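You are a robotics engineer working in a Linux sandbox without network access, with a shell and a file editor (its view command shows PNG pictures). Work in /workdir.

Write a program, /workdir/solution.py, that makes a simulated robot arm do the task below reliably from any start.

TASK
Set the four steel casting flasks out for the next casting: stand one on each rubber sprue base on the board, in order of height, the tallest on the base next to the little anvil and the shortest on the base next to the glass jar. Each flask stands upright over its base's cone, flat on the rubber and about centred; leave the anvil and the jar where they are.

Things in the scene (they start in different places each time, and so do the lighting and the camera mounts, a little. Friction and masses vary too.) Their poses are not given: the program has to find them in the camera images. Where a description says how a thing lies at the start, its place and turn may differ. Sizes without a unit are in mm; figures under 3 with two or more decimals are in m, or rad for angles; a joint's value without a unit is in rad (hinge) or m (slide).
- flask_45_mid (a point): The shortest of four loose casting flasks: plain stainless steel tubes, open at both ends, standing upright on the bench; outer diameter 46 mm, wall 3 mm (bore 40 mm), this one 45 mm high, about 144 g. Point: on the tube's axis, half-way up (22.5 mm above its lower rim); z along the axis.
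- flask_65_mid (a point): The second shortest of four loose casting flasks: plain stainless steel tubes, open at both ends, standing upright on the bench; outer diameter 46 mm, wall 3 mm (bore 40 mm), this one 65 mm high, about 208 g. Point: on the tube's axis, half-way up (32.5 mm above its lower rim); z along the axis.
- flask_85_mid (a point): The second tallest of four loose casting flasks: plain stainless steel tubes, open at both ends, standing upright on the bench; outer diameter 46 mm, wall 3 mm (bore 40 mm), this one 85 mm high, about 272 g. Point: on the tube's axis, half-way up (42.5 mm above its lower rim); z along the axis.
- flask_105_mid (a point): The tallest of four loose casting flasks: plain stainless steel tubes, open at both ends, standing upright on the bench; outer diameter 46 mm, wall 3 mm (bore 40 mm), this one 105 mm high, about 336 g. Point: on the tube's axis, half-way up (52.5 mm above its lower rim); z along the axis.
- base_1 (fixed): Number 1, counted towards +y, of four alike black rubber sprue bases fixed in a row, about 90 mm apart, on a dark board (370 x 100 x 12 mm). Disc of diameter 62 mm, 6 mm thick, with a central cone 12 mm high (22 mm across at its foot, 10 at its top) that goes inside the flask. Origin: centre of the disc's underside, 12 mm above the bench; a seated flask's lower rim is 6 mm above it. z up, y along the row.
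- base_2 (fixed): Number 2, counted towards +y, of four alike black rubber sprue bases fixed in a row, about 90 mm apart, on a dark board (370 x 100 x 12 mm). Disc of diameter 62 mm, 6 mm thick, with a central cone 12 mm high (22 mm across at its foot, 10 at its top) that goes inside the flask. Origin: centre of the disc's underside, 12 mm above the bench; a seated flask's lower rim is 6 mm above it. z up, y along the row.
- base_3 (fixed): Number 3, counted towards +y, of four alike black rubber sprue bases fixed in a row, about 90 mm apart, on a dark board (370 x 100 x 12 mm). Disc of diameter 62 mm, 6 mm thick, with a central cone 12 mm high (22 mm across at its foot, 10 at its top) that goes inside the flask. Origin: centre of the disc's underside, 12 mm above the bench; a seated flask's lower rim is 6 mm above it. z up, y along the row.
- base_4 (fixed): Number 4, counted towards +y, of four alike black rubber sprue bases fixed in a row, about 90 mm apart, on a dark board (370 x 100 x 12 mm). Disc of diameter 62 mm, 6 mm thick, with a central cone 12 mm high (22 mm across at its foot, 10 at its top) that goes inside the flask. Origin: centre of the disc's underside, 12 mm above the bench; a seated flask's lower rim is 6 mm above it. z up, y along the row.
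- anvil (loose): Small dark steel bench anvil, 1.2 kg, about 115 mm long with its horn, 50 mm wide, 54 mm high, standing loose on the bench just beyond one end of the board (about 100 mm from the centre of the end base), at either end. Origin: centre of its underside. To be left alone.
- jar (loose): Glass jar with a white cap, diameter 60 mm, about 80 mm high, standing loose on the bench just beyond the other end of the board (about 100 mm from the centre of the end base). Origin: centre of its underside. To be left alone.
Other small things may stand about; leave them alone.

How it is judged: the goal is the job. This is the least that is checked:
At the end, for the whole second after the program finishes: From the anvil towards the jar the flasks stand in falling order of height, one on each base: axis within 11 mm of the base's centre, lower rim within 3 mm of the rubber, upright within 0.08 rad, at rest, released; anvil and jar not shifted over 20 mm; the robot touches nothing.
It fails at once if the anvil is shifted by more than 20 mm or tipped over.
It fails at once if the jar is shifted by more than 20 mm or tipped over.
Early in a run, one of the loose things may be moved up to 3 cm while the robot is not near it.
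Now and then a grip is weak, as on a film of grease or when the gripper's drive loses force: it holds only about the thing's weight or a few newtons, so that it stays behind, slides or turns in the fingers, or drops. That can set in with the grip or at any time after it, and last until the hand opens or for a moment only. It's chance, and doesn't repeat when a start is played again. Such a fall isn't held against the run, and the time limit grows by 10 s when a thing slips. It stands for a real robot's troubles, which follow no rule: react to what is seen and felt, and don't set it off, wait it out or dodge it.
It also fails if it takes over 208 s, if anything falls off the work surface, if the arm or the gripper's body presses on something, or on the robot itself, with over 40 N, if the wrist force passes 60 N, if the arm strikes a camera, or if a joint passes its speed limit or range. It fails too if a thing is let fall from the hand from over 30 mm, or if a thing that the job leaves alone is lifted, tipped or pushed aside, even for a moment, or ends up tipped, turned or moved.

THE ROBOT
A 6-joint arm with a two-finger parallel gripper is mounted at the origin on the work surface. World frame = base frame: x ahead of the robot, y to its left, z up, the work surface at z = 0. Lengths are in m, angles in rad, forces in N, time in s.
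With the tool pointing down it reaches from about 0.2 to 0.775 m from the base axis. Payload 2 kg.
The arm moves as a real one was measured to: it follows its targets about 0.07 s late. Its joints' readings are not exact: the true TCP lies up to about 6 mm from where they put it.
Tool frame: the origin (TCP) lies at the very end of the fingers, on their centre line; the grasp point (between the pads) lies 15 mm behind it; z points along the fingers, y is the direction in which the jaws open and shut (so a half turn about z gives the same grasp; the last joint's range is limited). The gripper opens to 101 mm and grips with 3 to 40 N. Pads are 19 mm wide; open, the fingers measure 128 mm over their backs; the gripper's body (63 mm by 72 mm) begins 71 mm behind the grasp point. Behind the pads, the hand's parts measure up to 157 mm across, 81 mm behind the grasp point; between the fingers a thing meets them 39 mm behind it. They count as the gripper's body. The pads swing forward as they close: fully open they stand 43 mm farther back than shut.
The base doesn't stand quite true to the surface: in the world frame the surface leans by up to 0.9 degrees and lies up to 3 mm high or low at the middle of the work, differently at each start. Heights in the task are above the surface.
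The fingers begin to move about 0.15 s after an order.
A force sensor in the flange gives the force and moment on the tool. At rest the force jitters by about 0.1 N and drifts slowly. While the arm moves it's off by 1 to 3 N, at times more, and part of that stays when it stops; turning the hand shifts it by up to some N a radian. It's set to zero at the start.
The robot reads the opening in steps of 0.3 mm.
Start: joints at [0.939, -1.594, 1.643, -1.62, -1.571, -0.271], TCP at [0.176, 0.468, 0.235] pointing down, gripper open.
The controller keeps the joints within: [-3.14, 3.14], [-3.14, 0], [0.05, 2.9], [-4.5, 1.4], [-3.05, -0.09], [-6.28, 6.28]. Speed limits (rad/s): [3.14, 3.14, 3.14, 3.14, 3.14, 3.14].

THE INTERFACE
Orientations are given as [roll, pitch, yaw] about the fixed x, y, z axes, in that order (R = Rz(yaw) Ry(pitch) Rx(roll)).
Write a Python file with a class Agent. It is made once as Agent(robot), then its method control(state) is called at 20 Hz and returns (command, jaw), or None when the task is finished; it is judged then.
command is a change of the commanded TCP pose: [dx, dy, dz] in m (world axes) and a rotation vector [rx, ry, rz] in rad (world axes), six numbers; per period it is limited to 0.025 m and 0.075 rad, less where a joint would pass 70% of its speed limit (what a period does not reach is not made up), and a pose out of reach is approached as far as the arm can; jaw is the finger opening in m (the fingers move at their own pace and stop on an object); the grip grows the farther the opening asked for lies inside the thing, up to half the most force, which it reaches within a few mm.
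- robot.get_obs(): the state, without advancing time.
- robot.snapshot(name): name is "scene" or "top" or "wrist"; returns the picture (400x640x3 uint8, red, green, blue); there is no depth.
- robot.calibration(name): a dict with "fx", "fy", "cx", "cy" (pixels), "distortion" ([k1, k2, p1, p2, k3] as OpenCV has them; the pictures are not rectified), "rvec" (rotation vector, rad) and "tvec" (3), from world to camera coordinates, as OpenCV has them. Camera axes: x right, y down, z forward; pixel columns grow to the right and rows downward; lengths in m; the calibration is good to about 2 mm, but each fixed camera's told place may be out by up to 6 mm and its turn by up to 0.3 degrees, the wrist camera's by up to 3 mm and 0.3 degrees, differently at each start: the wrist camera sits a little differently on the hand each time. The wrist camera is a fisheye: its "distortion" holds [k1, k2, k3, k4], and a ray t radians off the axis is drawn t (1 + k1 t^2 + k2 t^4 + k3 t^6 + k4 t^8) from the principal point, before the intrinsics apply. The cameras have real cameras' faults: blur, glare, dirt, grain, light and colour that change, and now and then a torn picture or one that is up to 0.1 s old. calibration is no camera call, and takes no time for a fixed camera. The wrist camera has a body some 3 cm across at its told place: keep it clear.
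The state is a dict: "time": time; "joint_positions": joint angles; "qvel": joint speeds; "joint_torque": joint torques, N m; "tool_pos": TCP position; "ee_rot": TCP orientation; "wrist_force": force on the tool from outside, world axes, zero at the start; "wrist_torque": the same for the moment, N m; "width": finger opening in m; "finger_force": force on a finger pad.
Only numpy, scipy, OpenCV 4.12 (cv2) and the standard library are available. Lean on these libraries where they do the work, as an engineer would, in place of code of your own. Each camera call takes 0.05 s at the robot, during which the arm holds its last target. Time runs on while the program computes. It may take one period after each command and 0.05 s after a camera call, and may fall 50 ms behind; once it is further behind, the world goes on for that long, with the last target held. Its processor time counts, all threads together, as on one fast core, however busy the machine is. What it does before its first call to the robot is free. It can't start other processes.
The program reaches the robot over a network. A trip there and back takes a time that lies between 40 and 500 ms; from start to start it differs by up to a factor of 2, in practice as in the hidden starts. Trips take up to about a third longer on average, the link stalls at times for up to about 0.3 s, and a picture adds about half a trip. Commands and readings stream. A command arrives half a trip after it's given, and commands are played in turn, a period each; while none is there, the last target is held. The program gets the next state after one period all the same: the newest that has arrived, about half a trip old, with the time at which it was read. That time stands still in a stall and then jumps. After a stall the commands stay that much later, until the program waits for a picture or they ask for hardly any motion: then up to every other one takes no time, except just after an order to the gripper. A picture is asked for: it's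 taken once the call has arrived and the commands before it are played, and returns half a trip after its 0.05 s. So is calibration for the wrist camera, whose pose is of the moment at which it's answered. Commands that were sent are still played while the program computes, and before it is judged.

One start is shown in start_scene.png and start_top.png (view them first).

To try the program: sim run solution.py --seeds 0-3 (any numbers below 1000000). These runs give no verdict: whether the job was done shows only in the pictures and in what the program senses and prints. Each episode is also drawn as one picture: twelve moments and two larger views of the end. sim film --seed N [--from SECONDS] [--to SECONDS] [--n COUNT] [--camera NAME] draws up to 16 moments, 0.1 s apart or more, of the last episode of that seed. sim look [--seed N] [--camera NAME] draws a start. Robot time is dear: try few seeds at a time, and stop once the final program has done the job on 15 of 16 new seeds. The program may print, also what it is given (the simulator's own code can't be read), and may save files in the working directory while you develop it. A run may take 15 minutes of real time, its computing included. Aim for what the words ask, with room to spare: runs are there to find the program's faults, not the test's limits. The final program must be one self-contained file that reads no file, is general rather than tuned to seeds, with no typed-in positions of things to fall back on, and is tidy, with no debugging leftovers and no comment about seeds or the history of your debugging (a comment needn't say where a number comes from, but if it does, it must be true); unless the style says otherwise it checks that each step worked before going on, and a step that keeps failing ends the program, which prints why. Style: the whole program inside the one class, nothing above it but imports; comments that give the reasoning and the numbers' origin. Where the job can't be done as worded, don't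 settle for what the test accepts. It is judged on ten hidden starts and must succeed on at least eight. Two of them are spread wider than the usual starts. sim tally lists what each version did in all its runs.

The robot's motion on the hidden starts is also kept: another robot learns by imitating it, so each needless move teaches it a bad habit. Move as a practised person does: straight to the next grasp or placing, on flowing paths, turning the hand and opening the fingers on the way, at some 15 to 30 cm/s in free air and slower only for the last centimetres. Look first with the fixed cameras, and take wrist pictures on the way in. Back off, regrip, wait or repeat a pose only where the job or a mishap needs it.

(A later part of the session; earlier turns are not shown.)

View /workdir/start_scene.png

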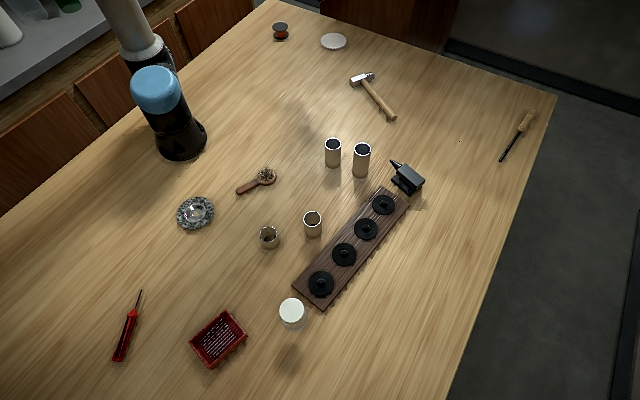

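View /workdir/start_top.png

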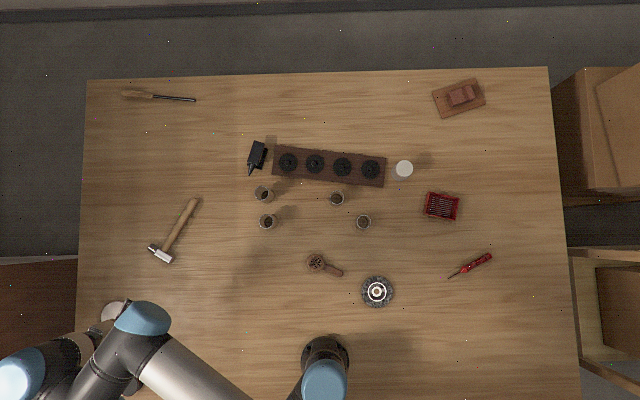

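```bash
cd /workdir; cat > solution.py <<'E'
import itertools
from types import SimpleNamespace

import cv2
import numpy as np
from scipy.interpolate import RectBivariateSpline
from scipy.ndimage import uniform_filter1d
from scipy.spatial.transform import Rotation


class Agent:
    HEIGHTS = (0.045, 0.065, 0.085, 0.105)
    RADIUS = 0.023
    RIM = 0.0215
    DISC = 0.031
    SEAT = 0.018
    DT = 0.05
    DEPTH = 0.036

    def __init__(self, robot):
        cv2.setNumThreads(1)
        self.robot = robot
        self.job = self.run()

    def control(self, state):
        self.state = state
        return next(self.job, None)

    def tool_pose(self):
        return np.array(self.state["tool_pos"]), Rotation.from_euler("xyz", self.state["ee_rot"])

    def camera(self, name):
        cal = self.robot.calibration(name)
        turn = Rotation.from_rotvec(cal["rvec"]).inv()
        matrix = np.array([[cal["fx"], 0, cal["cx"]], [0, cal["fy"], cal["cy"]], [0, 0, 1.0]])
        return SimpleNamespace(turn=turn, eye=-turn.apply(cal["tvec"]), matrix=matrix,
                               distortion=np.array(cal["distortion"], float))

    def picture(self, name):
        view = SimpleNamespace(**vars(self.cameras[name]))
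        view.image = np.sqrt(self.robot.snapshot(name).astype(np.float32) + 4)
        self.state = self.robot.get_obs()
        if name == "wrist":
            pos, turn = self.tool_pose()
            view.eye, view.turn = pos + turn.apply(view.eye), turn * view.turn
        return view

    @staticmethod
    def project(view, points):
        local = view.turn.inv().apply(points.reshape(-1, 3) - view.eye)
        model = cv2.fisheye if len(view.distortion) == 4 else cv2
        pixels = model.projectPoints(np.ascontiguousarray(local[:, None]), np.zeros(3), np.zeros(3), view.matrix, view.distortion)[0]
        return pixels.reshape(points.shape[:-1] + (2,))

    def plan_view(self, view, xs, ys, z):
        knots_x, knots_y = np.linspace(xs[0], xs[-1], 10), np.linspace(ys[0], ys[-1], 10)
        pixels = self.project(view, np.stack(np.broadcast_arrays(knots_x[:, None], knots_y, z), -1))
        u, v = (RectBivariateSpline(knots_x, knots_y, pixels[..., k])(xs, ys).astype(np.float32) for k in (0, 1))
        return cv2.remap(view.image, u, v, cv2.INTER_CUBIC, borderMode=cv2.BORDER_REPLICATE)

    def circle_map(self, view, xs, ys, z, kind):
        step = xs[1] - xs[0]
        radius, colour = {"rim": (self.RIM, (0.3, 0.35, 0.35)), "disc": (self.DISC, (0.8, 0.2, 0)), "cap": (0.031, (0, -0.3, -0.7))}[kind]
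        grey = self.plan_view(view, xs, ys, z) @ np.float32(colour)
        gx, gy = cv2.Sobel(grey, -1, 0, 1), cv2.Sobel(grey, -1, 1, 0)
        energy = gx * gx + gy * gy
        energy += 3 * np.median(energy[::3, ::3]) + 1e-3
        width = max(step, 0.0015 if kind == "rim" else 0.001)
        n = int((radius + 3 * width) / step)
        dx, dy = np.mgrid[-n:n + 1, -n:n + 1] * step
        ring = np.exp(-0.5 * ((np.hypot(dx, dy) - radius) / width) ** 2)
        ring /= ring.sum()
        angle = np.arctan2(dy, dx)
        if kind == "rim":
            a, b, angle = (gx * gx - gy * gy) / energy, 2 * gx * gy / energy, 2 * angle
        else:
            a, b = gx / np.sqrt(energy), gy / np.sqrt(energy)
        return cv2.filter2D(a, -1, ring * np.cos(angle)) + cv2.filter2D(b, -1, ring * np.sin(angle))

    def find_circle(self, view, guess, z, kind, reach, step=0.001):
        offsets = np.arange(-(reach + 0.038), reach + 0.038, step)
        xs, ys = guess[0] + offsets, guess[1] + offsets
        score = self.circle_map(view, xs, ys, z, kind)
        inside = np.hypot(offsets[:, None], offsets) <= reach
        i, j = np.unravel_index(np.argmax(np.where(inside, score, -1)), score.shape)
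        fine = [np.clip(0.5 * (a - c) / min(a - 2 * b + c, -1e-6), -1, 1) for a, b, c in (score[i - 1:i + 2, j], score[i, j - 1:j + 2])]
        return np.array([xs[i], ys[j]]) + step * np.array(fine), float(score[i, j])

    @staticmethod
    def peaks(score, xs, ys, count):
        i, j = np.nonzero(score == cv2.dilate(score, np.ones((21, 21))))
        return [(np.array([xs[i[k]], ys[j[k]]]), score[i[k], j[k]]) for k in np.argsort(-score[i, j])[:count]]

    @staticmethod
    def triangulate(views, points):
        rays = [(p - v.eye) / np.linalg.norm(p - v.eye) for v, p in zip(views, points)]
        across = [np.eye(3) - np.outer(r, r) for r in rays]
        return np.linalg.solve(sum(across), sum(a @ v.eye for a, v in zip(across, views)))

    def find_bases(self, top, scene):
        xs, ys = np.arange(0.2, 0.86, 0.002), np.arange(-0.56, 0.56, 0.002)
        score = self.circle_map(top, xs, ys, self.SEAT, "disc") + cv2.dilate(self.circle_map(scene, xs, ys, self.SEAT, "disc"), np.ones((15, 15)))
        found = self.peaks(score, xs, ys, 12)
        spots, scores = np.array([p for p, _ in found]), np.array([s for _, s in found])
        rows = []
        for a, b in itertools.combinations(spots, 2):
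            gaps = np.linalg.norm(np.linspace(a, b, 4)[:, None] - spots, axis=2)
            if abs(np.linalg.norm(b - a) - 0.27) < 0.03 and gaps.min(1).max() < 0.02:
                rows.append(gaps.argmin(1))
        if not rows:
            return None
        row = spots[max(rows, key=lambda r: scores[r].sum())]
        fits = [[self.find_circle(v, p, self.SEAT, "disc", 0.02, 0.0015) for p in row] for v in (top, scene)]
        print('discs', np.round([[s for _, s in f] for f in fits], 2).tolist())
        seen = np.array([[p for p, _ in f] for f in fits])
        shift = np.median(seen[1] - seen[0], axis=0) / 2
        print('shift', np.round((seen[1] - seen[0]) * 1e3, 1).tolist())
        top.eye[:2] += shift
        scene.eye[:2] -= shift
        return seen.mean(0)

    def find_rims(self, top, scene):
        xs, ys = np.arange(0.15, 0.8, 0.002), np.arange(-0.56, 0.56, 0.002)
        found = []
        for z in self.HEIGHTS:
            a, b = (np.maximum(self.circle_map(v, xs, ys, z, "rim"), 0) for v in (top, scene))
            found += [(s, p, z) for p, s in self.peaks(a * cv2.dilate(b, np.ones((7, 7))), xs, ys, 3)]
        rims = []
        for _, p, z in found:
            (a, sa), (b, sb) = (self.find_circle(v, p, z, "rim", 0.01, 0.0015) for v in (top, scene))
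            rims.append((self.triangulate((top, scene), (np.r_[a, z], np.r_[b, z])), np.sqrt(max(sa * sb, 0))))
        rims.sort(key=lambda r: -r[1])
        return [r for k, r in enumerate(rims) if all(np.linalg.norm(r[0][:2] - q[0][:2]) > 0.035 for q in rims[:k])]

    @staticmethod
    def hand(yaw):
        return Rotation.from_euler("xyz", [np.pi, 0, yaw])

    def step(self, pos=None, turn=None):
        pos, turn = self.pos if pos is None else np.array(pos), self.turn if turn is None else turn
        command = np.r_[pos - self.pos, (turn * self.turn.inv()).as_rotvec()]
        self.pos, self.turn = pos, turn
        return command, self.jaw

    def glide(self, points, turn=None):
        points = np.array([self.pos, *points])
        legs = np.diff(points, axis=0)
        lengths = np.linalg.norm(legs, axis=1)
        start = self.turn
        swing = np.zeros(3) if turn is None else (turn * start.inv()).as_rotvec()
        times = np.maximum(lengths / 0.2, 2.4 * np.sqrt(lengths)) + 1e-3
        main = np.argmax(np.linalg.norm(legs[:, :2], axis=1))
        times[main] = max(times[main], np.linalg.norm(swing) / 0.7)
        starts = np.r_[0, np.cumsum(times[:-1] - 0.4 * np.minimum(times[:-1], times[1:]))]
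        for t in np.arange(self.DT, starts[-1] + times[-1] + self.DT, self.DT):
            u = np.clip((t - starts) / times, 0, 1)
            s = u ** 3 * (10 - 15 * u + 6 * u * u)
            yield self.step(points[0] + s @ legs, Rotation.from_rotvec(s[main] * swing) * start)

    def hold(self, n):
        for _ in range(n):
            yield self.step()

    def run(self):
        self.pos, self.turn = self.tool_pose()
        self.jaw = 0.076
        self.cameras = {n: self.camera(n) for n in ("top", "scene", "wrist")}
        w = self.cameras["wrist"]
        w.eye, w.turn = self.turn.inv().apply(w.eye - self.pos), self.turn.inv() * w.turn
        top, scene = self.picture("top"), self.picture("scene")
        bases = self.find_bases(top, scene)
        ends = [bases[0] + (bases[0] - bases[3]) * 0.37, bases[3] + (bases[3] - bases[0]) * 0.37]
        caps = [self.find_circle(top, e, 0.08, "cap", 0.05, 0.002) for e in ends]
        if caps[1][1] > caps[0][1]:
            bases = bases[::-1]
        rims = sorted([r for r, _ in self.find_rims(top, scene)[:4]], key=lambda r: r[2])
        for h, rim, base in zip(self.HEIGHTS, rims, bases):
            turn = self.hand(0.8)
            yield from self.glide([np.r_[self.pos[:2], max(0.14, self.pos[2])], np.r_[rim[:2], 0.14]], turn)
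            yield from self.hold(2)
            v = self.picture("wrist")
            p, s = self.find_circle(v, rim, h, "rim", 0.04)
            print('flask', h, np.round(rim * 1e3, 1), np.round((p - rim[:2]) * 1e3, 1), s)
            yield from self.glide([np.r_[p, h + 0.01], np.r_[p, h - self.DEPTH]])
            self.jaw = 0.036
            yield from self.hold(20)
            self.picture("wrist")
            z = h - self.DEPTH
            yield from self.glide([np.r_[p, z + 0.125], np.r_[base, z + 0.125], np.r_[base, z + 0.045]])
            yield from self.hold(2)
            v = self.picture("wrist")
            b, s = self.find_circle(v, base, self.SEAT, "disc", 0.015)
            print('base', np.round((b - base) * 1e3, 1), s)
            yield from self.glide([np.r_[b, z + self.SEAT + 0.008]])
            f0 = self.state["wrist_force"][2]
            for _ in range(40):
                yield self.step(self.pos - [0, 0, 0.0006])
                if self.state["wrist_force"][2] - f0 > 6:
                    break
            yield from self.hold(10)
            self.jaw = 0.064
            yield from self.hold(10)
            self.picture("wrist")
            yield from self.glide([np.r_[b, 0.15]])
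            self.jaw = 0.076
        self.picture("wrist")
E
cat > harness.txt <<'E'


import pickle as _pk, time as _tm
_Base = Agent
class _Rob:
    def __init__(s, r, log): s.r=r; s.log=log
    def get_obs(s): return s.r.get_obs()
    def calibration(s,n):
        c=s.r.calibration(n); s.log['cal'][n]=c; return c
    def snapshot(s,n):
        im=s.r.snapshot(n); s.log['pics'].append((n,im,s.r.get_obs())); return im
class Agent(_Base):
    def __init__(s, robot):
        s._log=dict(cal={},pics=[],steps=[]); super().__init__(_Rob(robot,s._log))
    def control(s, st):
        out=None
        try:
            out=super().control(st)
        finally:
            s._log['steps'].append((st,getattr(s,'pos',None),getattr(s,'jaw',None)))
            if out is None:
                f='data/r_%d.pkl'%(_tm.time_ns()//10**6%10**9); _pk.dump(s._log,open(f,'wb')); print('LOG',f)
        return out
E
cat solution.py harness.txt > dev.py; time sim run dev.py --seeds 0-3
```

```text
seed 0: ran (51.27 s, 0.34 s of it while the program computed)
  peaks (forces smoothed over 0.04 s; joint_speed as a share of its limit): {'wrist_N': 46.8, 'joint_speed': 0.4}
  printed:
    discs [[0.67, 0.72, 0.72, 0.66], [0.29, 0.23, 0.44, 0.31]]
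    shift [[-6.9, -2.0], [8.6, -13.3], [-9.0, 0.5], [-10.4, 2.6]]
    flask 0.045 [ 423.2 -341.6   47.4] [-1.4  0.3] 0.6557751297950745
    base [-2.1 -3.9] 0.2295777052640915
    flask 0.065 [550.8 251.8  68.9] [-1.9 -7.3] 0.505242109298706
    base [-1.7 -1.9] 0.3421812057495117
    flask 0.085 [454.7 -82.1  75.3] [12.   4.9] 0.6331338882446289
    base [-11.3   8.6] 0.3514181077480316
    flask 0.105 [680.  275.6  94.7] [5.3 6. ] 0.3646557033061981
    base [-1.7  3.8] 0.3224414885044098
    LOG data/r_214800121.pkl
seed 1: ran (52.05 s, 0.33 s of it while the program computed)
  peaks (forces smoothed over 0.04 s; joint_speed as a share of its limit): {'wrist_N': 51.28, 'joint_speed': 0.29}
  printed:
    discs [[0.69, 0.67, 0.65, 0.66], [0.68, 0.65, 0.7, 0.63]]
    shift [[7.4, -13.3], [7.5, -13.5], [8.1, -13.5], [6.6, -13.4]]
    flask 0.045 [564.9  16.3  47.2] [-0. -2.] 0.55074143409729
    base [-0.2  0.8] 0.4104609191417694
    flask 0.065 [ 405.9 -187.6   67.3] [-3.2 -3.3] 0.5726397037506104
    base [0.1 0.3] 0.38885703682899475
    flask 0.085 [486.3  29.9  92.6] [-1.3  0.2] 0.550891101360321
    base [-0.1 -1.1] 0.42071956396102905
    flask 0.105 [515.2 330.7 109.3] [ -9.2 -16.2] 0.5329539775848389
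    base [-0.7 -1.3] 0.49780431389808655
    LOG data/r_214803171.pkl
seed 2: ran (59.73 s, 0.36 s of it while the program computed)
  peaks (forces smoothed over 0.04 s; joint_speed as a share of its limit): {'wrist_N': 54.99, 'joint_speed': 0.35}
  printed:
    discs [[0.62, 0.66, 0.67, 0.61], [0.73, 0.8, 0.7, 0.69]]
    shift [[-6.1, 0.9], [-7.1, 1.7], [-7.2, 1.1], [-8.1, 1.7]]
    flask 0.045 [ 421.9 -106.2   48.5] [-3.3 -1.3] 0.605670690536499
    base [-1.  -1.8] 0.4244205355644226
    flask 0.065 [464.2 207.6  66.3] [ 2.8 21.9] 0.5439834594726562
    base [-2.4 -2.8] 0.43747031688690186
    flask 0.085 [377.  270.6  90.3] [-3.8 -3.2] 0.5931854844093323
    base [-3.5 -3.9] 0.49221622943878174
    flask 0.105 [ 420.3 -286.9  101.4] [-1.   0.6] 0.6500543355941772
    base [-3.7 -4.5] 0.46435555815696716
    LOG data/r_214805295.pkl
seed 3: ran (50.69 s, 0.35 s of it while the program computed)
  peaks (forces smoothed over 0.04 s; joint_speed as a share of its limit): {'wrist_N': 50.38, 'joint_speed': 0.28}
  printed:
    discs [[0.76, 0.72, 0.76, 0.71], [0.73, 0.7, 0.8, 0.74]]
    shift [[1.1, 2.3], [0.1, 2.8], [-0.2, 2.6], [-0.7, 2.5]]
    flask 0.045 [538.2 -41.6  44.5] [-1.   4.7] 0.6421328783035278
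    base [0.5 3.1] 0.46661633253097534
    flask 0.065 [369.3 335.1  59.9] [-0.5  3.2] 0.6216826438903809
    base [-0.1  3.3] 0.43225860595703125
    flask 0.085 [ 567.4 -263.4   84. ] [-0.4  4.8] 0.5815229415893555
    base [-0.5  2.5] 0.484744131565094
    flask 0.105 [518.6 119.6 102.5] [-21.    3.1] 0.554932713508606
    base [-0.2  2.1] 0.49593856930732727
    LOG data/r_214795431.pkl
seed 0 drawn, picture: /workdir/pics/film_16_0.png
seed 1 drawn, picture: /workdir/pics/film_16_1.png
seed 2 drawn, picture: /workdir/pics/film_16_2.png
seed 3 drawn, picture: /workdir/pics/film_16_3.png
4 run

real	1m12.860s
user	0m0.031s
sys	0m0.004s
```

View /workdir/pics/film_16_1.png

```bash
cd /workdir; cat > show.py <<'E'
import sys,pickle,numpy as np,cv2
L=pickle.load(open(sys.argv[1],'rb'))
P=[cv2.putText(im[:,80:560].copy(),'%s %.1f'%(n,st['time']),(5,20),0,.6,(0,255,0),2) for n,im,st in L['pics'][2:]][:20]
while len(P)%4:P.append(P[0]*0)
cv2.imwrite('w.png',np.vstack([np.hstack(P[i:i+4]) for i in range(0,len(P),4)])[...,::-1])
E
cat > tr.py <<'E'
import sys,pickle,numpy as np
np.set_printoptions(precision=1,suppress=True,linewidth=200)
L=pickle.load(open(sys.argv[1],'rb'));a,b=map(float,sys.argv[2:4]);k=int(sys.argv[4]) if len(sys.argv)>4 else 1
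for st,p,j in L['steps'][::k]:
    if a<=st['time']<=b: print('%.2f'%st['time'],'cz %.1f'%(p[2]*1e3),st['tool_pos']*1e3,'F',st['wrist_force'],'j %.1f w %.1f ff %.1f'%(j*1e3,st['width']*1e3,st['finger_force']))
E
python3 show.py data/r_214803171.pkl; python3 tr.py data/r_214803171.pkl 4 15.5
```

View /workdir/w.png

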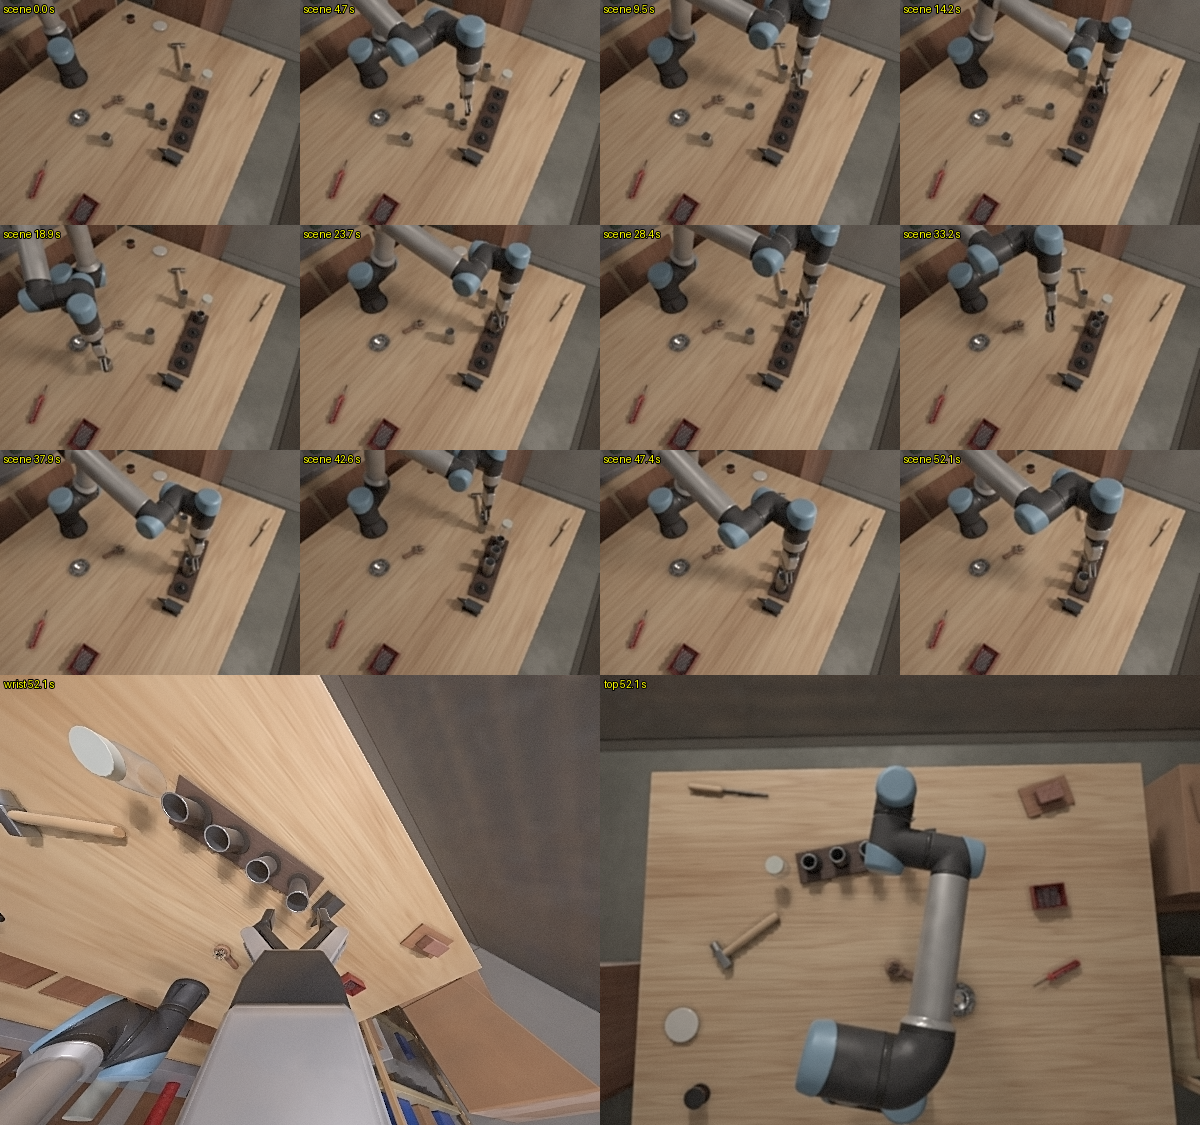

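```text
4.01 cz 142.8 [500.4  91.4 155.8] F [-2.4  0.3 -0.9] j 76.0 w 75.9 ff 0.0
4.05 cz 142.0 [507.3  83.3 154.1] F [-1.5  0.3  0.2] j 76.0 w 75.9 ff 0.0
4.11 cz 141.4 [516.4  72.7 151.8] F [-0.8 -0.  -0.3] j 76.0 w 75.9 ff 0.0
4.16 cz 140.9 [523.6  64.3 150.1] F [-1.5 -0.3  0.4] j 76.0 w 75.9 ff 0.0
4.21 cz 140.6 [530.2  56.7 148.4] F [-1.4 -1.  -0.7] j 76.0 w 75.9 ff 0.0
4.26 cz 140.3 [536.1  49.7 147. ] F [-1.7 -1.4  0.5] j 76.0 w 75.9 ff 0.0
4.32 cz 140.1 [542.3  42.5 145.5] F [-1.3 -0.8 -0.2] j 76.0 w 75.9 ff 0.0
4.36 cz 140.1 [546.2  38.  144.5] F [-1.5 -0.4  0.1] j 76.0 w 75.9 ff 0.0
4.41 cz 140.0 [550.3  33.2 143.5] F [-2.3 -0.3  0.8] j 76.0 w 75.9 ff 0.0
4.47 cz 140.0 [554.4  28.5 142.5] F [-2.1 -0.7 -0.2] j 76.0 w 75.9 ff 0.0
4.50 cz 140.0 [556.3  26.1 142. ] F [-1.5 -0.7  0.6] j 76.0 w 75.9 ff 0.0
4.56 cz 140.0 [559.2  22.8 141.3] F [-1.7 -0.1  0.1] j 76.0 w 75.9 ff 0.0
4.62 cz 140.0 [561.4  20.3 140.8] F [-2.3 -0.7  0.5] j 76.0 w 75.9 ff 0.0
4.67 cz 139.7 [562.8  18.7 140.5] F [-2.1 -0.6 -0.1] j 76.0 w 75.9 ff 0.0
5.24 cz 138.0 [564.9  16.3 140. ] F [-2.4 -0.2  0.7] j 76.0 w 75.9 ff 0.0
5.28 cz 134.1 [564.9  16.3 140. ] F [-2.2 -0.1  0.6] j 76.0 w 75.9 ff 0.0
5.34 cz 127.7 [564.9  16.3 140. ] F [-2.1 -0.2  0.6] j 76.0 w 75.9 ff 0.0
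5.38 cz 119.1 [564.9  16.3 140. ] F [-2.2 -0.2  0.9] j 76.0 w 75.9 ff 0.0
5.42 cz 108.8 [564.9  16.3 140. ] F [-2.1 -0.2  0.6] j 76.0 w 75.9 ff 0.0
5.47 cz 97.6 [564.9  16.3 140. ] F [-2.2 -0.1  0.7] j 76.0 w 75.9 ff 0.0
5.53 cz 86.4 [564.9  16.3 140. ] F [-2.  -0.1  1. ] j 76.0 w 75.9 ff 0.0
5.57 cz 76.0 [564.9  16.3 139.8] F [-1.8  0.   1.4] j 76.0 w 75.9 ff 0.0
5.62 cz 67.4 [565.   16.3 138.9] F [-2.8 -0.1  1.4] j 76.0 w 75.9 ff 0.0
5.68 cz 60.5 [565.   16.2 135.3] F [-2.4 -0.2  0.8] j 76.0 w 75.9 ff 0.0
5.74 cz 54.2 [565.2  16.  130. ] F [-2.3 -0.3  2.4] j 76.0 w 75.9 ff 0.0
5.78 cz 47.7 [565.3  15.9 123.9] F [-1.8 -0.8  1. ] j 76.0 w 75.9 ff 0.0
5.83 cz 40.5 [565.3  15.7 116.3] F [-2.3 -0.4  0.8] j 76.0 w 75.9 ff 0.0
5.88 cz 32.4 [565.2  15.4 103.9] F [-2.4 -0.1  0.3] j 76.0 w 75.9 ff 0.0
5.93 cz 24.2 [565.1  15.2  92.7] F [-2.  -0.4  0.1] j 76.0 w 75.9 ff 0.0
5.98 cz 17.2 [564.8  15.   82. ] F [-4.  -1.7 -1.8] j 76.0 w 75.9 ff 0.0
6.03 cz 12.2 [564.7  14.8  73.2] F [-1.7 -1.5  1.5] j 76.0 w 75.9 ff 0.0
6.08 cz 9.6 [564.8  14.6  65.5] F [-1.1 -1.   0.7] j 76.0 w 75.9 ff 0.0
6.14 cz 9.0 [564.8  14.5  57.6] F [-2.2 -0.1  0.1] j 76.0 w 75.9 ff 0.0
6.17 cz 9.0 [564.8  14.4  53.3] F [-2.6 -0.8  0.6] j 76.0 w 75.9 ff 0.0
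6.23 cz 9.0 [565.   14.4  45.6] F [-2.4  0.4  0.9] j 36.0 w 75.9 ff 0.0
6.29 cz 9.0 [565.   14.3  36.9] F [-2.  -0.4  0.5] j 36.0 w 75.9 ff 0.0
6.33 cz 9.0 [565.   14.3  30.2] F [-2.4 -0.6 -0.2] j 36.0 w 75.9 ff 0.0
6.38 cz 9.0 [564.9  14.4  22.4] F [-2.5 -0.6  0. ] j 36.0 w 75.9 ff 0.0
6.44 cz 9.0 [564.7  14.4  15. ] F [-1.4 -0.  -0.5] j 36.0 w 75.9 ff 0.0
6.49 cz 9.0 [564.6  14.4  11.1] F [-1.1 -1.3 -1.2] j 36.0 w 75.9 ff 0.0
6.53 cz 9.0 [564.6  14.4   9.5] F [-1.4 -0.6 -0.3] j 36.0 w 75.9 ff 0.0
6.58 cz 9.0 [564.6  14.4   8.9] F [-1.5 -0.1  0.1] j 36.0 w 75.9 ff 0.0
6.61 cz 9.0 [564.7  14.4   8.8] F [-1.3 -0.3  0.1] j 36.0 w 75.9 ff 0.0
6.67 cz 9.0 [564.8  14.4   8.9] F [-1.3 -0.4  0.4] j 36.0 w 75.9 ff 0.0
6.71 cz 9.0 [564.9  14.4   8.9] F [-1.6 -0.3  0.6] j 36.0 w 75.9 ff 0.0
6.78 cz 9.0 [564.9  14.4   9. ] F [-1.3 -0.4  0.1] j 36.0 w 67.9 ff 0.0
6.83 cz 9.0 [564.9  14.4   9. ] F [-1.3 -0.4  0.1] j 36.0 w 61.6 ff 0.0
6.88 cz 9.0 [564.9  14.4   9. ] F [-1.3 -0.1  0.2] j 36.0 w 55.2 ff 0.0
6.94 cz 9.0 [565.   14.3   9.1] F [-1.2 -0.7  0.7] j 36.0 w 47.9 ff 0.0
6.99 cz 9.0 [565.2  14.3   9.4] F [-2.  -0.   5.3] j 36.0 w 45.9 ff 18.4
7.03 cz 9.0 [565.2  14.3   9.4] F [-1.5 -0.1  5.5] j 36.0 w 45.9 ff 18.3
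7.08 cz 9.0 [565.2  14.3   9.4] F [-1.7 -0.1  5.7] j 36.0 w 45.9 ff 18.3
7.13 cz 9.0 [565.2  14.3   9.4] F [-1.6 -0.2  5.7] j 36.0 w 45.9 ff 18.3
7.18 cz 9.0 [565.2  14.3   9.4] F [-1.7 -0.3  5.5] j 36.0 w 45.9 ff 18.3
7.22 cz 9.2 [565.2  14.3   9.4] F [-1.6  0.1  5.7] j 36.0 w 45.9 ff 18.3
7.83 cz 10.7 [565.2  14.3   9.4] F [-1.6 -0.3  5.5] j 36.0 w 45.9 ff 18.3
7.88 cz 14.2 [565.2  14.3   9.4] F [-1.7 -0.3  5.6] j 36.0 w 45.9 ff 18.3
7.90 cz 20.1 [565.2  14.3   9.4] F [-1.6 -0.2  5.5] j 36.0 w 45.9 ff 18.3
7.98 cz 28.4 [565.2  14.3   9.4] F [-1.7 -0.3  5.6] j 36.0 w 45.9 ff 18.3
8.03 cz 39.0 [565.1  14.3   9.4] F [-1.8 -0.1  5.5] j 36.0 w 45.9 ff 18.3
8.07 cz 51.3 [565.2  14.3   9.4] F [-1.6 -0.1  5.5] j 36.0 w 45.9 ff 18.3
8.12 cz 64.7 [565.1  14.3   9.4] F [-1.  -0.3  4.6] j 36.0 w 45.9 ff 18.3
8.18 cz 78.4 [565.   14.3   9.6] F [-0.7 -0.3 -1. ] j 36.0 w 45.6 ff 19.8
8.22 cz 91.8 [564.8  14.4  10.1] F [-1.   0.1 -2.1] j 36.0 w 45.6 ff 19.9
8.28 cz 104.1 [564.5  14.4  12.3] F [-2.4 -0.8 -2.9] j 36.0 w 45.6 ff 19.9
8.32 cz 114.6 [564.4  14.4  16.7] F [-2.  -0.4 -3.2] j 36.0 w 45.6 ff 19.9
8.36 cz 123.0 [564.3  14.5  21. ] F [-3.1 -1.2 -3.1] j 36.0 w 45.6 ff 19.9
8.43 cz 128.9 [564.4  14.4  33.2] F [-1.8 -0.4 -4.1] j 36.0 w 45.6 ff 19.9
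8.48 cz 132.3 [564.4  14.4  44.2] F [-1.3 -0.2 -3.2] j 36.0 w 45.6 ff 19.9
8.53 cz 133.8 [564.6  14.4  56.9] F [-3.2 -0.5 -2.7] j 36.0 w 45.6 ff 19.9
8.57 cz 134.0 [564.7  14.4  68.2] F [-1.4 -0.6 -3.2] j 36.0 w 45.6 ff 19.9
8.60 cz 134.0 [564.8  14.4  75.1] F [-2.8  0.9 -2.4] j 36.0 w 45.6 ff 19.9
8.67 cz 134.0 [565.   14.4  92.9] F [-2.7 -0.6 -1.9] j 36.0 w 45.6 ff 19.9
8.73 cz 134.0 [565.2  14.8 108.7] F [-1.4 -1.4 -1.5] j 36.0 w 45.6 ff 19.9
8.78 cz 134.0 [565.6  16.  118.3] F [-1.9 -1.1 -1. ] j 36.0 w 45.6 ff 19.9
8.83 cz 134.0 [566.2  18.7 125.5] F [-2.5 -2.5 -0.4] j 36.0 w 45.6 ff 19.9
8.87 cz 134.0 [567.   21.4 129.1] F [-3.  -2.  -0.5] j 36.0 w 45.6 ff 19.9
8.93 cz 134.0 [568.6  28.2 132.7] F [-3.  -1.8 -1.5] j 36.0 w 45.6 ff 19.9
8.97 cz 134.0 [570.6  36.4 133.8] F [-3.  -2.1 -1.5] j 36.0 w 45.6 ff 19.9
9.02 cz 134.0 [572.6  44.8 134. ] F [-2.6 -3.3 -2.3] j 36.0 w 45.6 ff 19.9
9.08 cz 134.0 [576.6  61.1 134. ] F [-1.7 -3.  -1.7] j 36.0 w 45.6 ff 19.9
9.12 cz 134.0 [579.5  72.8 133.9] F [-2.9 -1.7 -0.7] j 36.0 w 45.6 ff 19.9
9.18 cz 134.0 [584.   91.1 133.9] F [-1.9 -1.1 -1.3] j 36.0 w 45.6 ff 19.9
9.21 cz 134.0 [586.1  99.4 133.9] F [-2.1 -1.4 -0.3] j 36.0 w 45.6 ff 19.9
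9.28 cz 134.0 [592.6 125.7 133.9] F [-1.8 -0.6 -0.7] j 36.0 w 45.6 ff 19.9
9.33 cz 133.7 [597.1 143.8 133.9] F [-2.3 -1.5 -1.3] j 36.0 w 45.6 ff 19.9
9.37 cz 132.0 [600.1 155.8 133.9] F [-2.2 -2.1 -1.7] j 36.0 w 45.6 ff 19.9
9.40 cz 128.1 [603.  167.7 133.9] F [-2.8 -0.  -2.7] j 36.0 w 45.6 ff 19.9
9.47 cz 121.7 [609.3 193.4 133.9] F [-2.4 -0.7 -1.9] j 36.0 w 45.6 ff 19.9
9.53 cz 113.2 [613.8 211.6 133.9] F [-2.9  0.2 -1.9] j 36.0 w 45.6 ff 19.9
9.57 cz 103.0 [616.7 223.3 133.8] F [-1.4  1.4 -0.3] j 36.0 w 45.6 ff 19.9
9.62 cz 92.0 [619.7 235.7 133.8] F [-1.8 -1.  -0.6] j 36.0 w 45.6 ff 19.9
9.68 cz 81.3 [622.3 246.2 133.8] F [-1.   0.  -2.2] j 36.0 w 45.6 ff 19.9
9.72 cz 71.6 [624.  253.3 133.6] F [-2.3 -0.1 -1. ] j 36.0 w 45.6 ff 19.9
9.78 cz 63.7 [625.9 260.9 132.9] F [-3.1 -0.6 -0.2] j 36.0 w 45.6 ff 19.9
9.83 cz 58.2 [627.3 265.8 130. ] F [-1.8 -0.5  0. ] j 36.0 w 45.6 ff 19.9
9.88 cz 55.1 [627.8 267.8 126. ] F [-2.3 -0.2 -0.1] j 36.0 w 45.6 ff 19.9
9.93 cz 54.1 [628.2 269.1 117.8] F [-1.8 -0.4 -0.5] j 36.0 w 45.6 ff 19.9
9.98 cz 54.0 [628.3 269.3 108.5] F [-1.9 -0.2 -1.1] j 36.0 w 45.6 ff 19.9
10.02 cz 54.0 [628.2 269.3 101.6] F [-2.   0.1 -1. ] j 36.0 w 45.6 ff 19.9
10.07 cz 54.0 [628.1 269.2  88.9] F [-1.  -0.9 -1. ] j 36.0 w 45.6 ff 19.9
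10.13 cz 53.5 [627.9 269.1  76.8] F [-0.9 -1.1 -1.4] j 36.0 w 45.6 ff 19.9
10.68 cz 50.9 [628.  269.1  53.8] F [-1.8 -0.5 -0.9] j 36.0 w 45.6 ff 19.9
10.74 cz 46.2 [628.  269.1  53.8] F [-1.6 -0.5 -0.8] j 36.0 w 45.6 ff 19.9
10.78 cz 41.0 [628.  269.1  53.8] F [-1.7 -0.3 -1. ] j 36.0 w 45.6 ff 19.9
10.85 cz 36.9 [628.  269.1  53.8] F [-1.8 -0.4 -0.9] j 36.0 w 45.6 ff 19.9
10.89 cz 35.1 [628.  269.1  53.8] F [-1.8 -0.3 -0.9] j 36.0 w 45.6 ff 19.9
10.95 cz 35.0 [628.  269.1  53.8] F [-1.7 -0.4 -0.9] j 36.0 w 45.6 ff 19.9
11.00 cz 34.4 [628.  269.1  53.7] F [-1.7 -0.7 -0.8] j 36.0 w 45.6 ff 19.9
11.04 cz 33.8 [628.  269.1  53.3] F [-1.9 -0.6 -0.2] j 36.0 w 45.6 ff 19.9
11.09 cz 33.2 [628.1 269.2  51.6] F [-2.3 -0.8  0.1] j 36.0 w 45.6 ff 19.9
11.13 cz 32.6 [628.2 269.4  48.8] F [-1.8 -0.6 -2.1] j 36.0 w 45.6 ff 19.9
11.19 cz 32.0 [628.  269.5  44.3] F [-2.1 -0.5  0.2] j 36.0 w 45.6 ff 19.9
11.25 cz 31.4 [627.9 269.7  39.2] F [-1.7 -0.7 -2. ] j 36.0 w 45.6 ff 19.9
11.30 cz 30.8 [627.7 269.8  36.1] F [-2.  -0.7 -2.5] j 36.0 w 45.6 ff 19.9
11.32 cz 30.2 [627.6 269.8  35.2] F [-1.9 -0.4 -2.2] j 36.0 w 45.6 ff 19.9
11.39 cz 29.6 [627.7 269.9  34.4] F [-1.3 -0.6 -1.1] j 36.0 w 45.6 ff 19.9
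11.43 cz 29.0 [627.8 269.9  34. ] F [-1.9 -0.8 -1.2] j 36.0 w 45.6 ff 19.9
11.47 cz 28.4 [627.8 269.9  33.7] F [-1.3 -0.9 -1.1] j 36.0 w 45.6 ff 19.9
11.54 cz 27.8 [627.8 269.9  32.8] F [-1.8 -0.8 -1. ] j 36.0 w 45.6 ff 19.9
11.60 cz 27.2 [627.8 269.9  32.1] F [-1.8 -0.5 -1.2] j 36.0 w 45.6 ff 19.9
11.64 cz 26.6 [627.8 269.9  31.6] F [-1.7 -1.  -1.2] j 36.0 w 45.6 ff 19.9
11.69 cz 26.0 [627.8 269.9  31. ] F [-2.  -1.  -1.6] j 36.0 w 45.6 ff 19.9
11.74 cz 25.4 [627.8 269.9  30.4] F [-1.5 -0.9 -1.5] j 36.0 w 45.6 ff 19.9
11.80 cz 24.8 [627.8 269.9  29.8] F [-2.1 -0.9 -1.7] j 36.0 w 45.6 ff 19.9
11.82 cz 24.2 [627.8 269.9  29.4] F [-2.1 -1.  -1.5] j 36.0 w 45.6 ff 19.9
11.88 cz 23.6 [627.8 269.9  28.7] F [-2.1 -1.1 -1.4] j 36.0 w 45.6 ff 19.9
11.95 cz 23.0 [627.8 269.9  27.9] F [-1.8 -1.3 -1.2] j 36.0 w 45.6 ff 19.9
11.99 cz 22.4 [627.8 269.9  27.4] F [-1.6 -1.5 -1.3] j 36.0 w 45.6 ff 19.9
12.04 cz 21.8 [627.8 269.9  26.8] F [-1.5 -1.4 -1.2] j 36.0 w 45.6 ff 19.9
12.09 cz 21.2 [627.8 269.9  26.3] F [-1.6 -1.3 -1.1] j 36.0 w 45.6 ff 19.9
12.15 cz 21.2 [627.9 270.   25.9] F [-6.  -2.1  8.7] j 36.0 w 45.6 ff 20.5
12.18 cz 21.2 [627.9 270.   25.8] F [-7.5 -2.5 11.7] j 36.0 w 45.6 ff 20.8
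12.25 cz 21.2 [628.  270.   25.6] F [-11.7  -3.5  21. ] j 36.0 w 45.6 ff 21.5
12.28 cz 21.2 [628.1 270.1  25.6] F [-13.8  -4.2  25. ] j 36.0 w 45.6 ff 21.8
12.34 cz 21.2 [628.2 270.1  25.4] F [-17.1  -5.4  32. ] j 36.0 w 45.6 ff 22.3
12.39 cz 21.2 [628.3 270.1  25.3] F [-20.   -6.3  38. ] j 36.0 w 45.6 ff 22.8
12.45 cz 21.2 [628.3 270.2  25.1] F [-23.4  -6.7  44.5] j 36.0 w 45.6 ff 23.2
12.49 cz 21.2 [628.4 270.3  25. ] F [-24.   -6.4  47.1] j 36.0 w 45.9 ff 23.2
12.53 cz 21.2 [628.5 270.3  24.8] F [-23.4  -6.2  46.8] j 36.0 w 45.9 ff 22.6
12.59 cz 21.2 [628.5 270.3  24.8] F [-24.2  -6.2  47.2] j 36.0 w 45.9 ff 22.6
12.63 cz 21.2 [628.5 270.3  24.8] F [-24.2  -6.5  47.1] j 64.0 w 45.9 ff 22.6
12.69 cz 21.2 [628.5 270.3  24.8] F [-24.2  -6.3  47. ] j 64.0 w 45.9 ff 22.6
12.74 cz 21.2 [628.5 270.4  24.8] F [-24.2  -6.5  46.9] j 64.0 w 45.9 ff 22.6
12.80 cz 21.2 [628.5 270.3  24.8] F [-24.   -6.4  46.9] j 64.0 w 45.9 ff 22.6
12.85 cz 21.2 [628.5 270.3  24.8] F [-24.   -6.3  46.9] j 64.0 w 45.9 ff 22.6
12.88 cz 21.2 [628.5 270.3  24.8] F [-24.   -6.5  46.8] j 64.0 w 45.9 ff 22.6
12.95 cz 21.2 [628.5 270.3  24.8] F [-24.3  -6.3  47.1] j 64.0 w 45.9 ff 22.6
12.99 cz 21.2 [628.5 270.4  24.8] F [-24.   -6.4  46.9] j 64.0 w 45.9 ff 22.6
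13.05 cz 21.2 [628.5 270.3  24.8] F [-24.2  -6.5  46.9] j 64.0 w 45.9 ff 22.6
13.10 cz 21.2 [628.5 270.3  24.8] F [-24.1  -6.6  46.8] j 64.0 w 45.9 ff 22.6
13.15 cz 21.4 [628.6 270.4  24.4] F [-2.1 -0.   2. ] j 64.0 w 47.9 ff 0.0
13.73 cz 22.9 [627.9 269.9  21.2] F [-1.9 -0.3  1. ] j 64.0 w 64.1 ff 0.0
13.78 cz 26.3 [627.9 269.9  21.2] F [-1.9 -0.2  0.9] j 64.0 w 64.1 ff 0.0
13.84 cz 32.2 [627.9 269.9  21.2] F [-1.9 -0.3  0.8] j 64.0 w 64.1 ff 0.0
13.88 cz 40.5 [627.9 269.9  21.2] F [-1.8 -0.4  1.1] j 64.0 w 64.1 ff 0.0
13.94 cz 51.1 [627.9 269.9  21.2] F [-1.8 -0.3  0.8] j 64.0 w 64.1 ff 0.0
13.97 cz 63.4 [627.9 269.9  21.2] F [-2.  -0.4  0.8] j 64.0 w 64.1 ff 0.0
14.03 cz 76.9 [627.9 269.9  21.2] F [-1.7 -0.4  0.8] j 64.0 w 64.1 ff 0.0
14.07 cz 90.9 [627.9 269.9  21.3] F [-1.8 -0.   0.8] j 64.0 w 64.1 ff 0.0
14.12 cz 104.6 [627.8 269.9  21.9] F [-1.8 -0.2  0.2] j 64.0 w 64.1 ff 0.0
14.19 cz 117.2 [627.7 269.9  25. ] F [-0.8 -0.7 -0.3] j 64.0 w 64.1 ff 0.0
14.23 cz 128.3 [627.6 269.8  28.9] F [-2.2 -0.6 -0.5] j 64.0 w 64.1 ff 0.0
14.28 cz 137.2 [627.6 269.8  35.7] F [-3.2 -0.8 -1.4] j 64.0 w 64.1 ff 0.0
14.32 cz 143.7 [627.6 269.8  43.3] F [-2.5 -0.4 -0.9] j 64.0 w 64.1 ff 0.0
14.38 cz 147.7 [627.7 269.9  54.3] F [-2.6 -0.9 -0.9] j 64.0 w 64.1 ff 0.0
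14.42 cz 149.6 [627.8 269.9  64.8] F [-2.2 -0.7 -1.8] j 64.0 w 64.1 ff 0.0
14.48 cz 150.0 [627.9 269.9  83. ] F [-3.1  0.1 -1.4] j 64.0 w 64.1 ff 0.0
14.54 cz 150.0 [628.  270.   99.2] F [-1.8  0.3 -0.1] j 64.0 w 64.1 ff 0.0
14.59 cz 150.0 [628.1 270.  112.3] F [-2.   0.3 -0.3] j 76.0 w 64.1 ff 0.0
14.63 cz 150.0 [628.2 270.  122.2] F [-2.   0.1  0.7] j 76.0 w 64.1 ff 0.0
14.68 cz 150.0 [628.3 270.  130.8] F [-1.1 -0.3  1. ] j 76.0 w 64.1 ff 0.0
14.74 cz 150.0 [628.3 270.  140.5] F [-1.9 -1.1  0.6] j 76.0 w 64.1 ff 0.0
14.78 cz 149.9 [628.2 270.  144.2] F [-1.7 -0.6 -0.2] j 76.0 w 64.1 ff 0.0
14.83 cz 149.9 [628.2 270.  148.4] F [-1.7 -0.1  0.4] j 76.0 w 64.1 ff 0.0
14.89 cz 149.8 [628.2 270.  150. ] F [-2.1 -0.2 -0.2] j 76.0 w 64.1 ff 0.0
14.93 cz 149.7 [628.1 270.  150.2] F [-2.5 -0.1 -0.2] j 76.0 w 64.1 ff 0.0
14.99 cz 149.6 [628.  269.9 150.1] F [-2.2 -0.1 -0.4] j 76.0 w 64.1 ff 0.0
15.03 cz 149.4 [627.9 269.8 150.1] F [-2.2 -0.4 -0.4] j 76.0 w 64.1 ff 0.0
15.08 cz 149.3 [627.7 269.4 150. ] F [-2.1 -0.6 -0.1] j 76.0 w 66.0 ff 0.0
15.13 cz 149.1 [627.3 268.7 150. ] F [-2.2 -0.7  0.6] j 76.0 w 72.1 ff 0.0
15.18 cz 148.9 [626.7 267.4 149.9] F [-1.8 -0.3 -0.3] j 76.0 w 75.9 ff 0.0
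15.23 cz 148.7 [625.7 265.5 149.9] F [-2.   0.3 -0.8] j 76.0 w 75.9 ff 0.0
15.28 cz 148.4 [624.6 263.2 149.8] F [-2.2  0.7 -0.9] j 76.0 w 75.9 ff 0.0
15.32 cz 148.2 [623.3 260.4 149.7] F [-1.3  0.4 -1.1] j 76.0 w 75.9 ff 0.0
15.38 cz 147.9 [620.9 255.4 149.6] F [-0.8 -0.8 -0.1] j 76.0 w 75.9 ff 0.0
15.43 cz 147.6 [618.3 250.1 149.5] F [-1.3 -0.6  1. ] j 76.0 w 75.9 ff 0.0
15.48 cz 147.3 [614.7 242.7 149.3] F [-2.8 -1.7  0.3] j 76.0 w 75.9 ff 0.0
```

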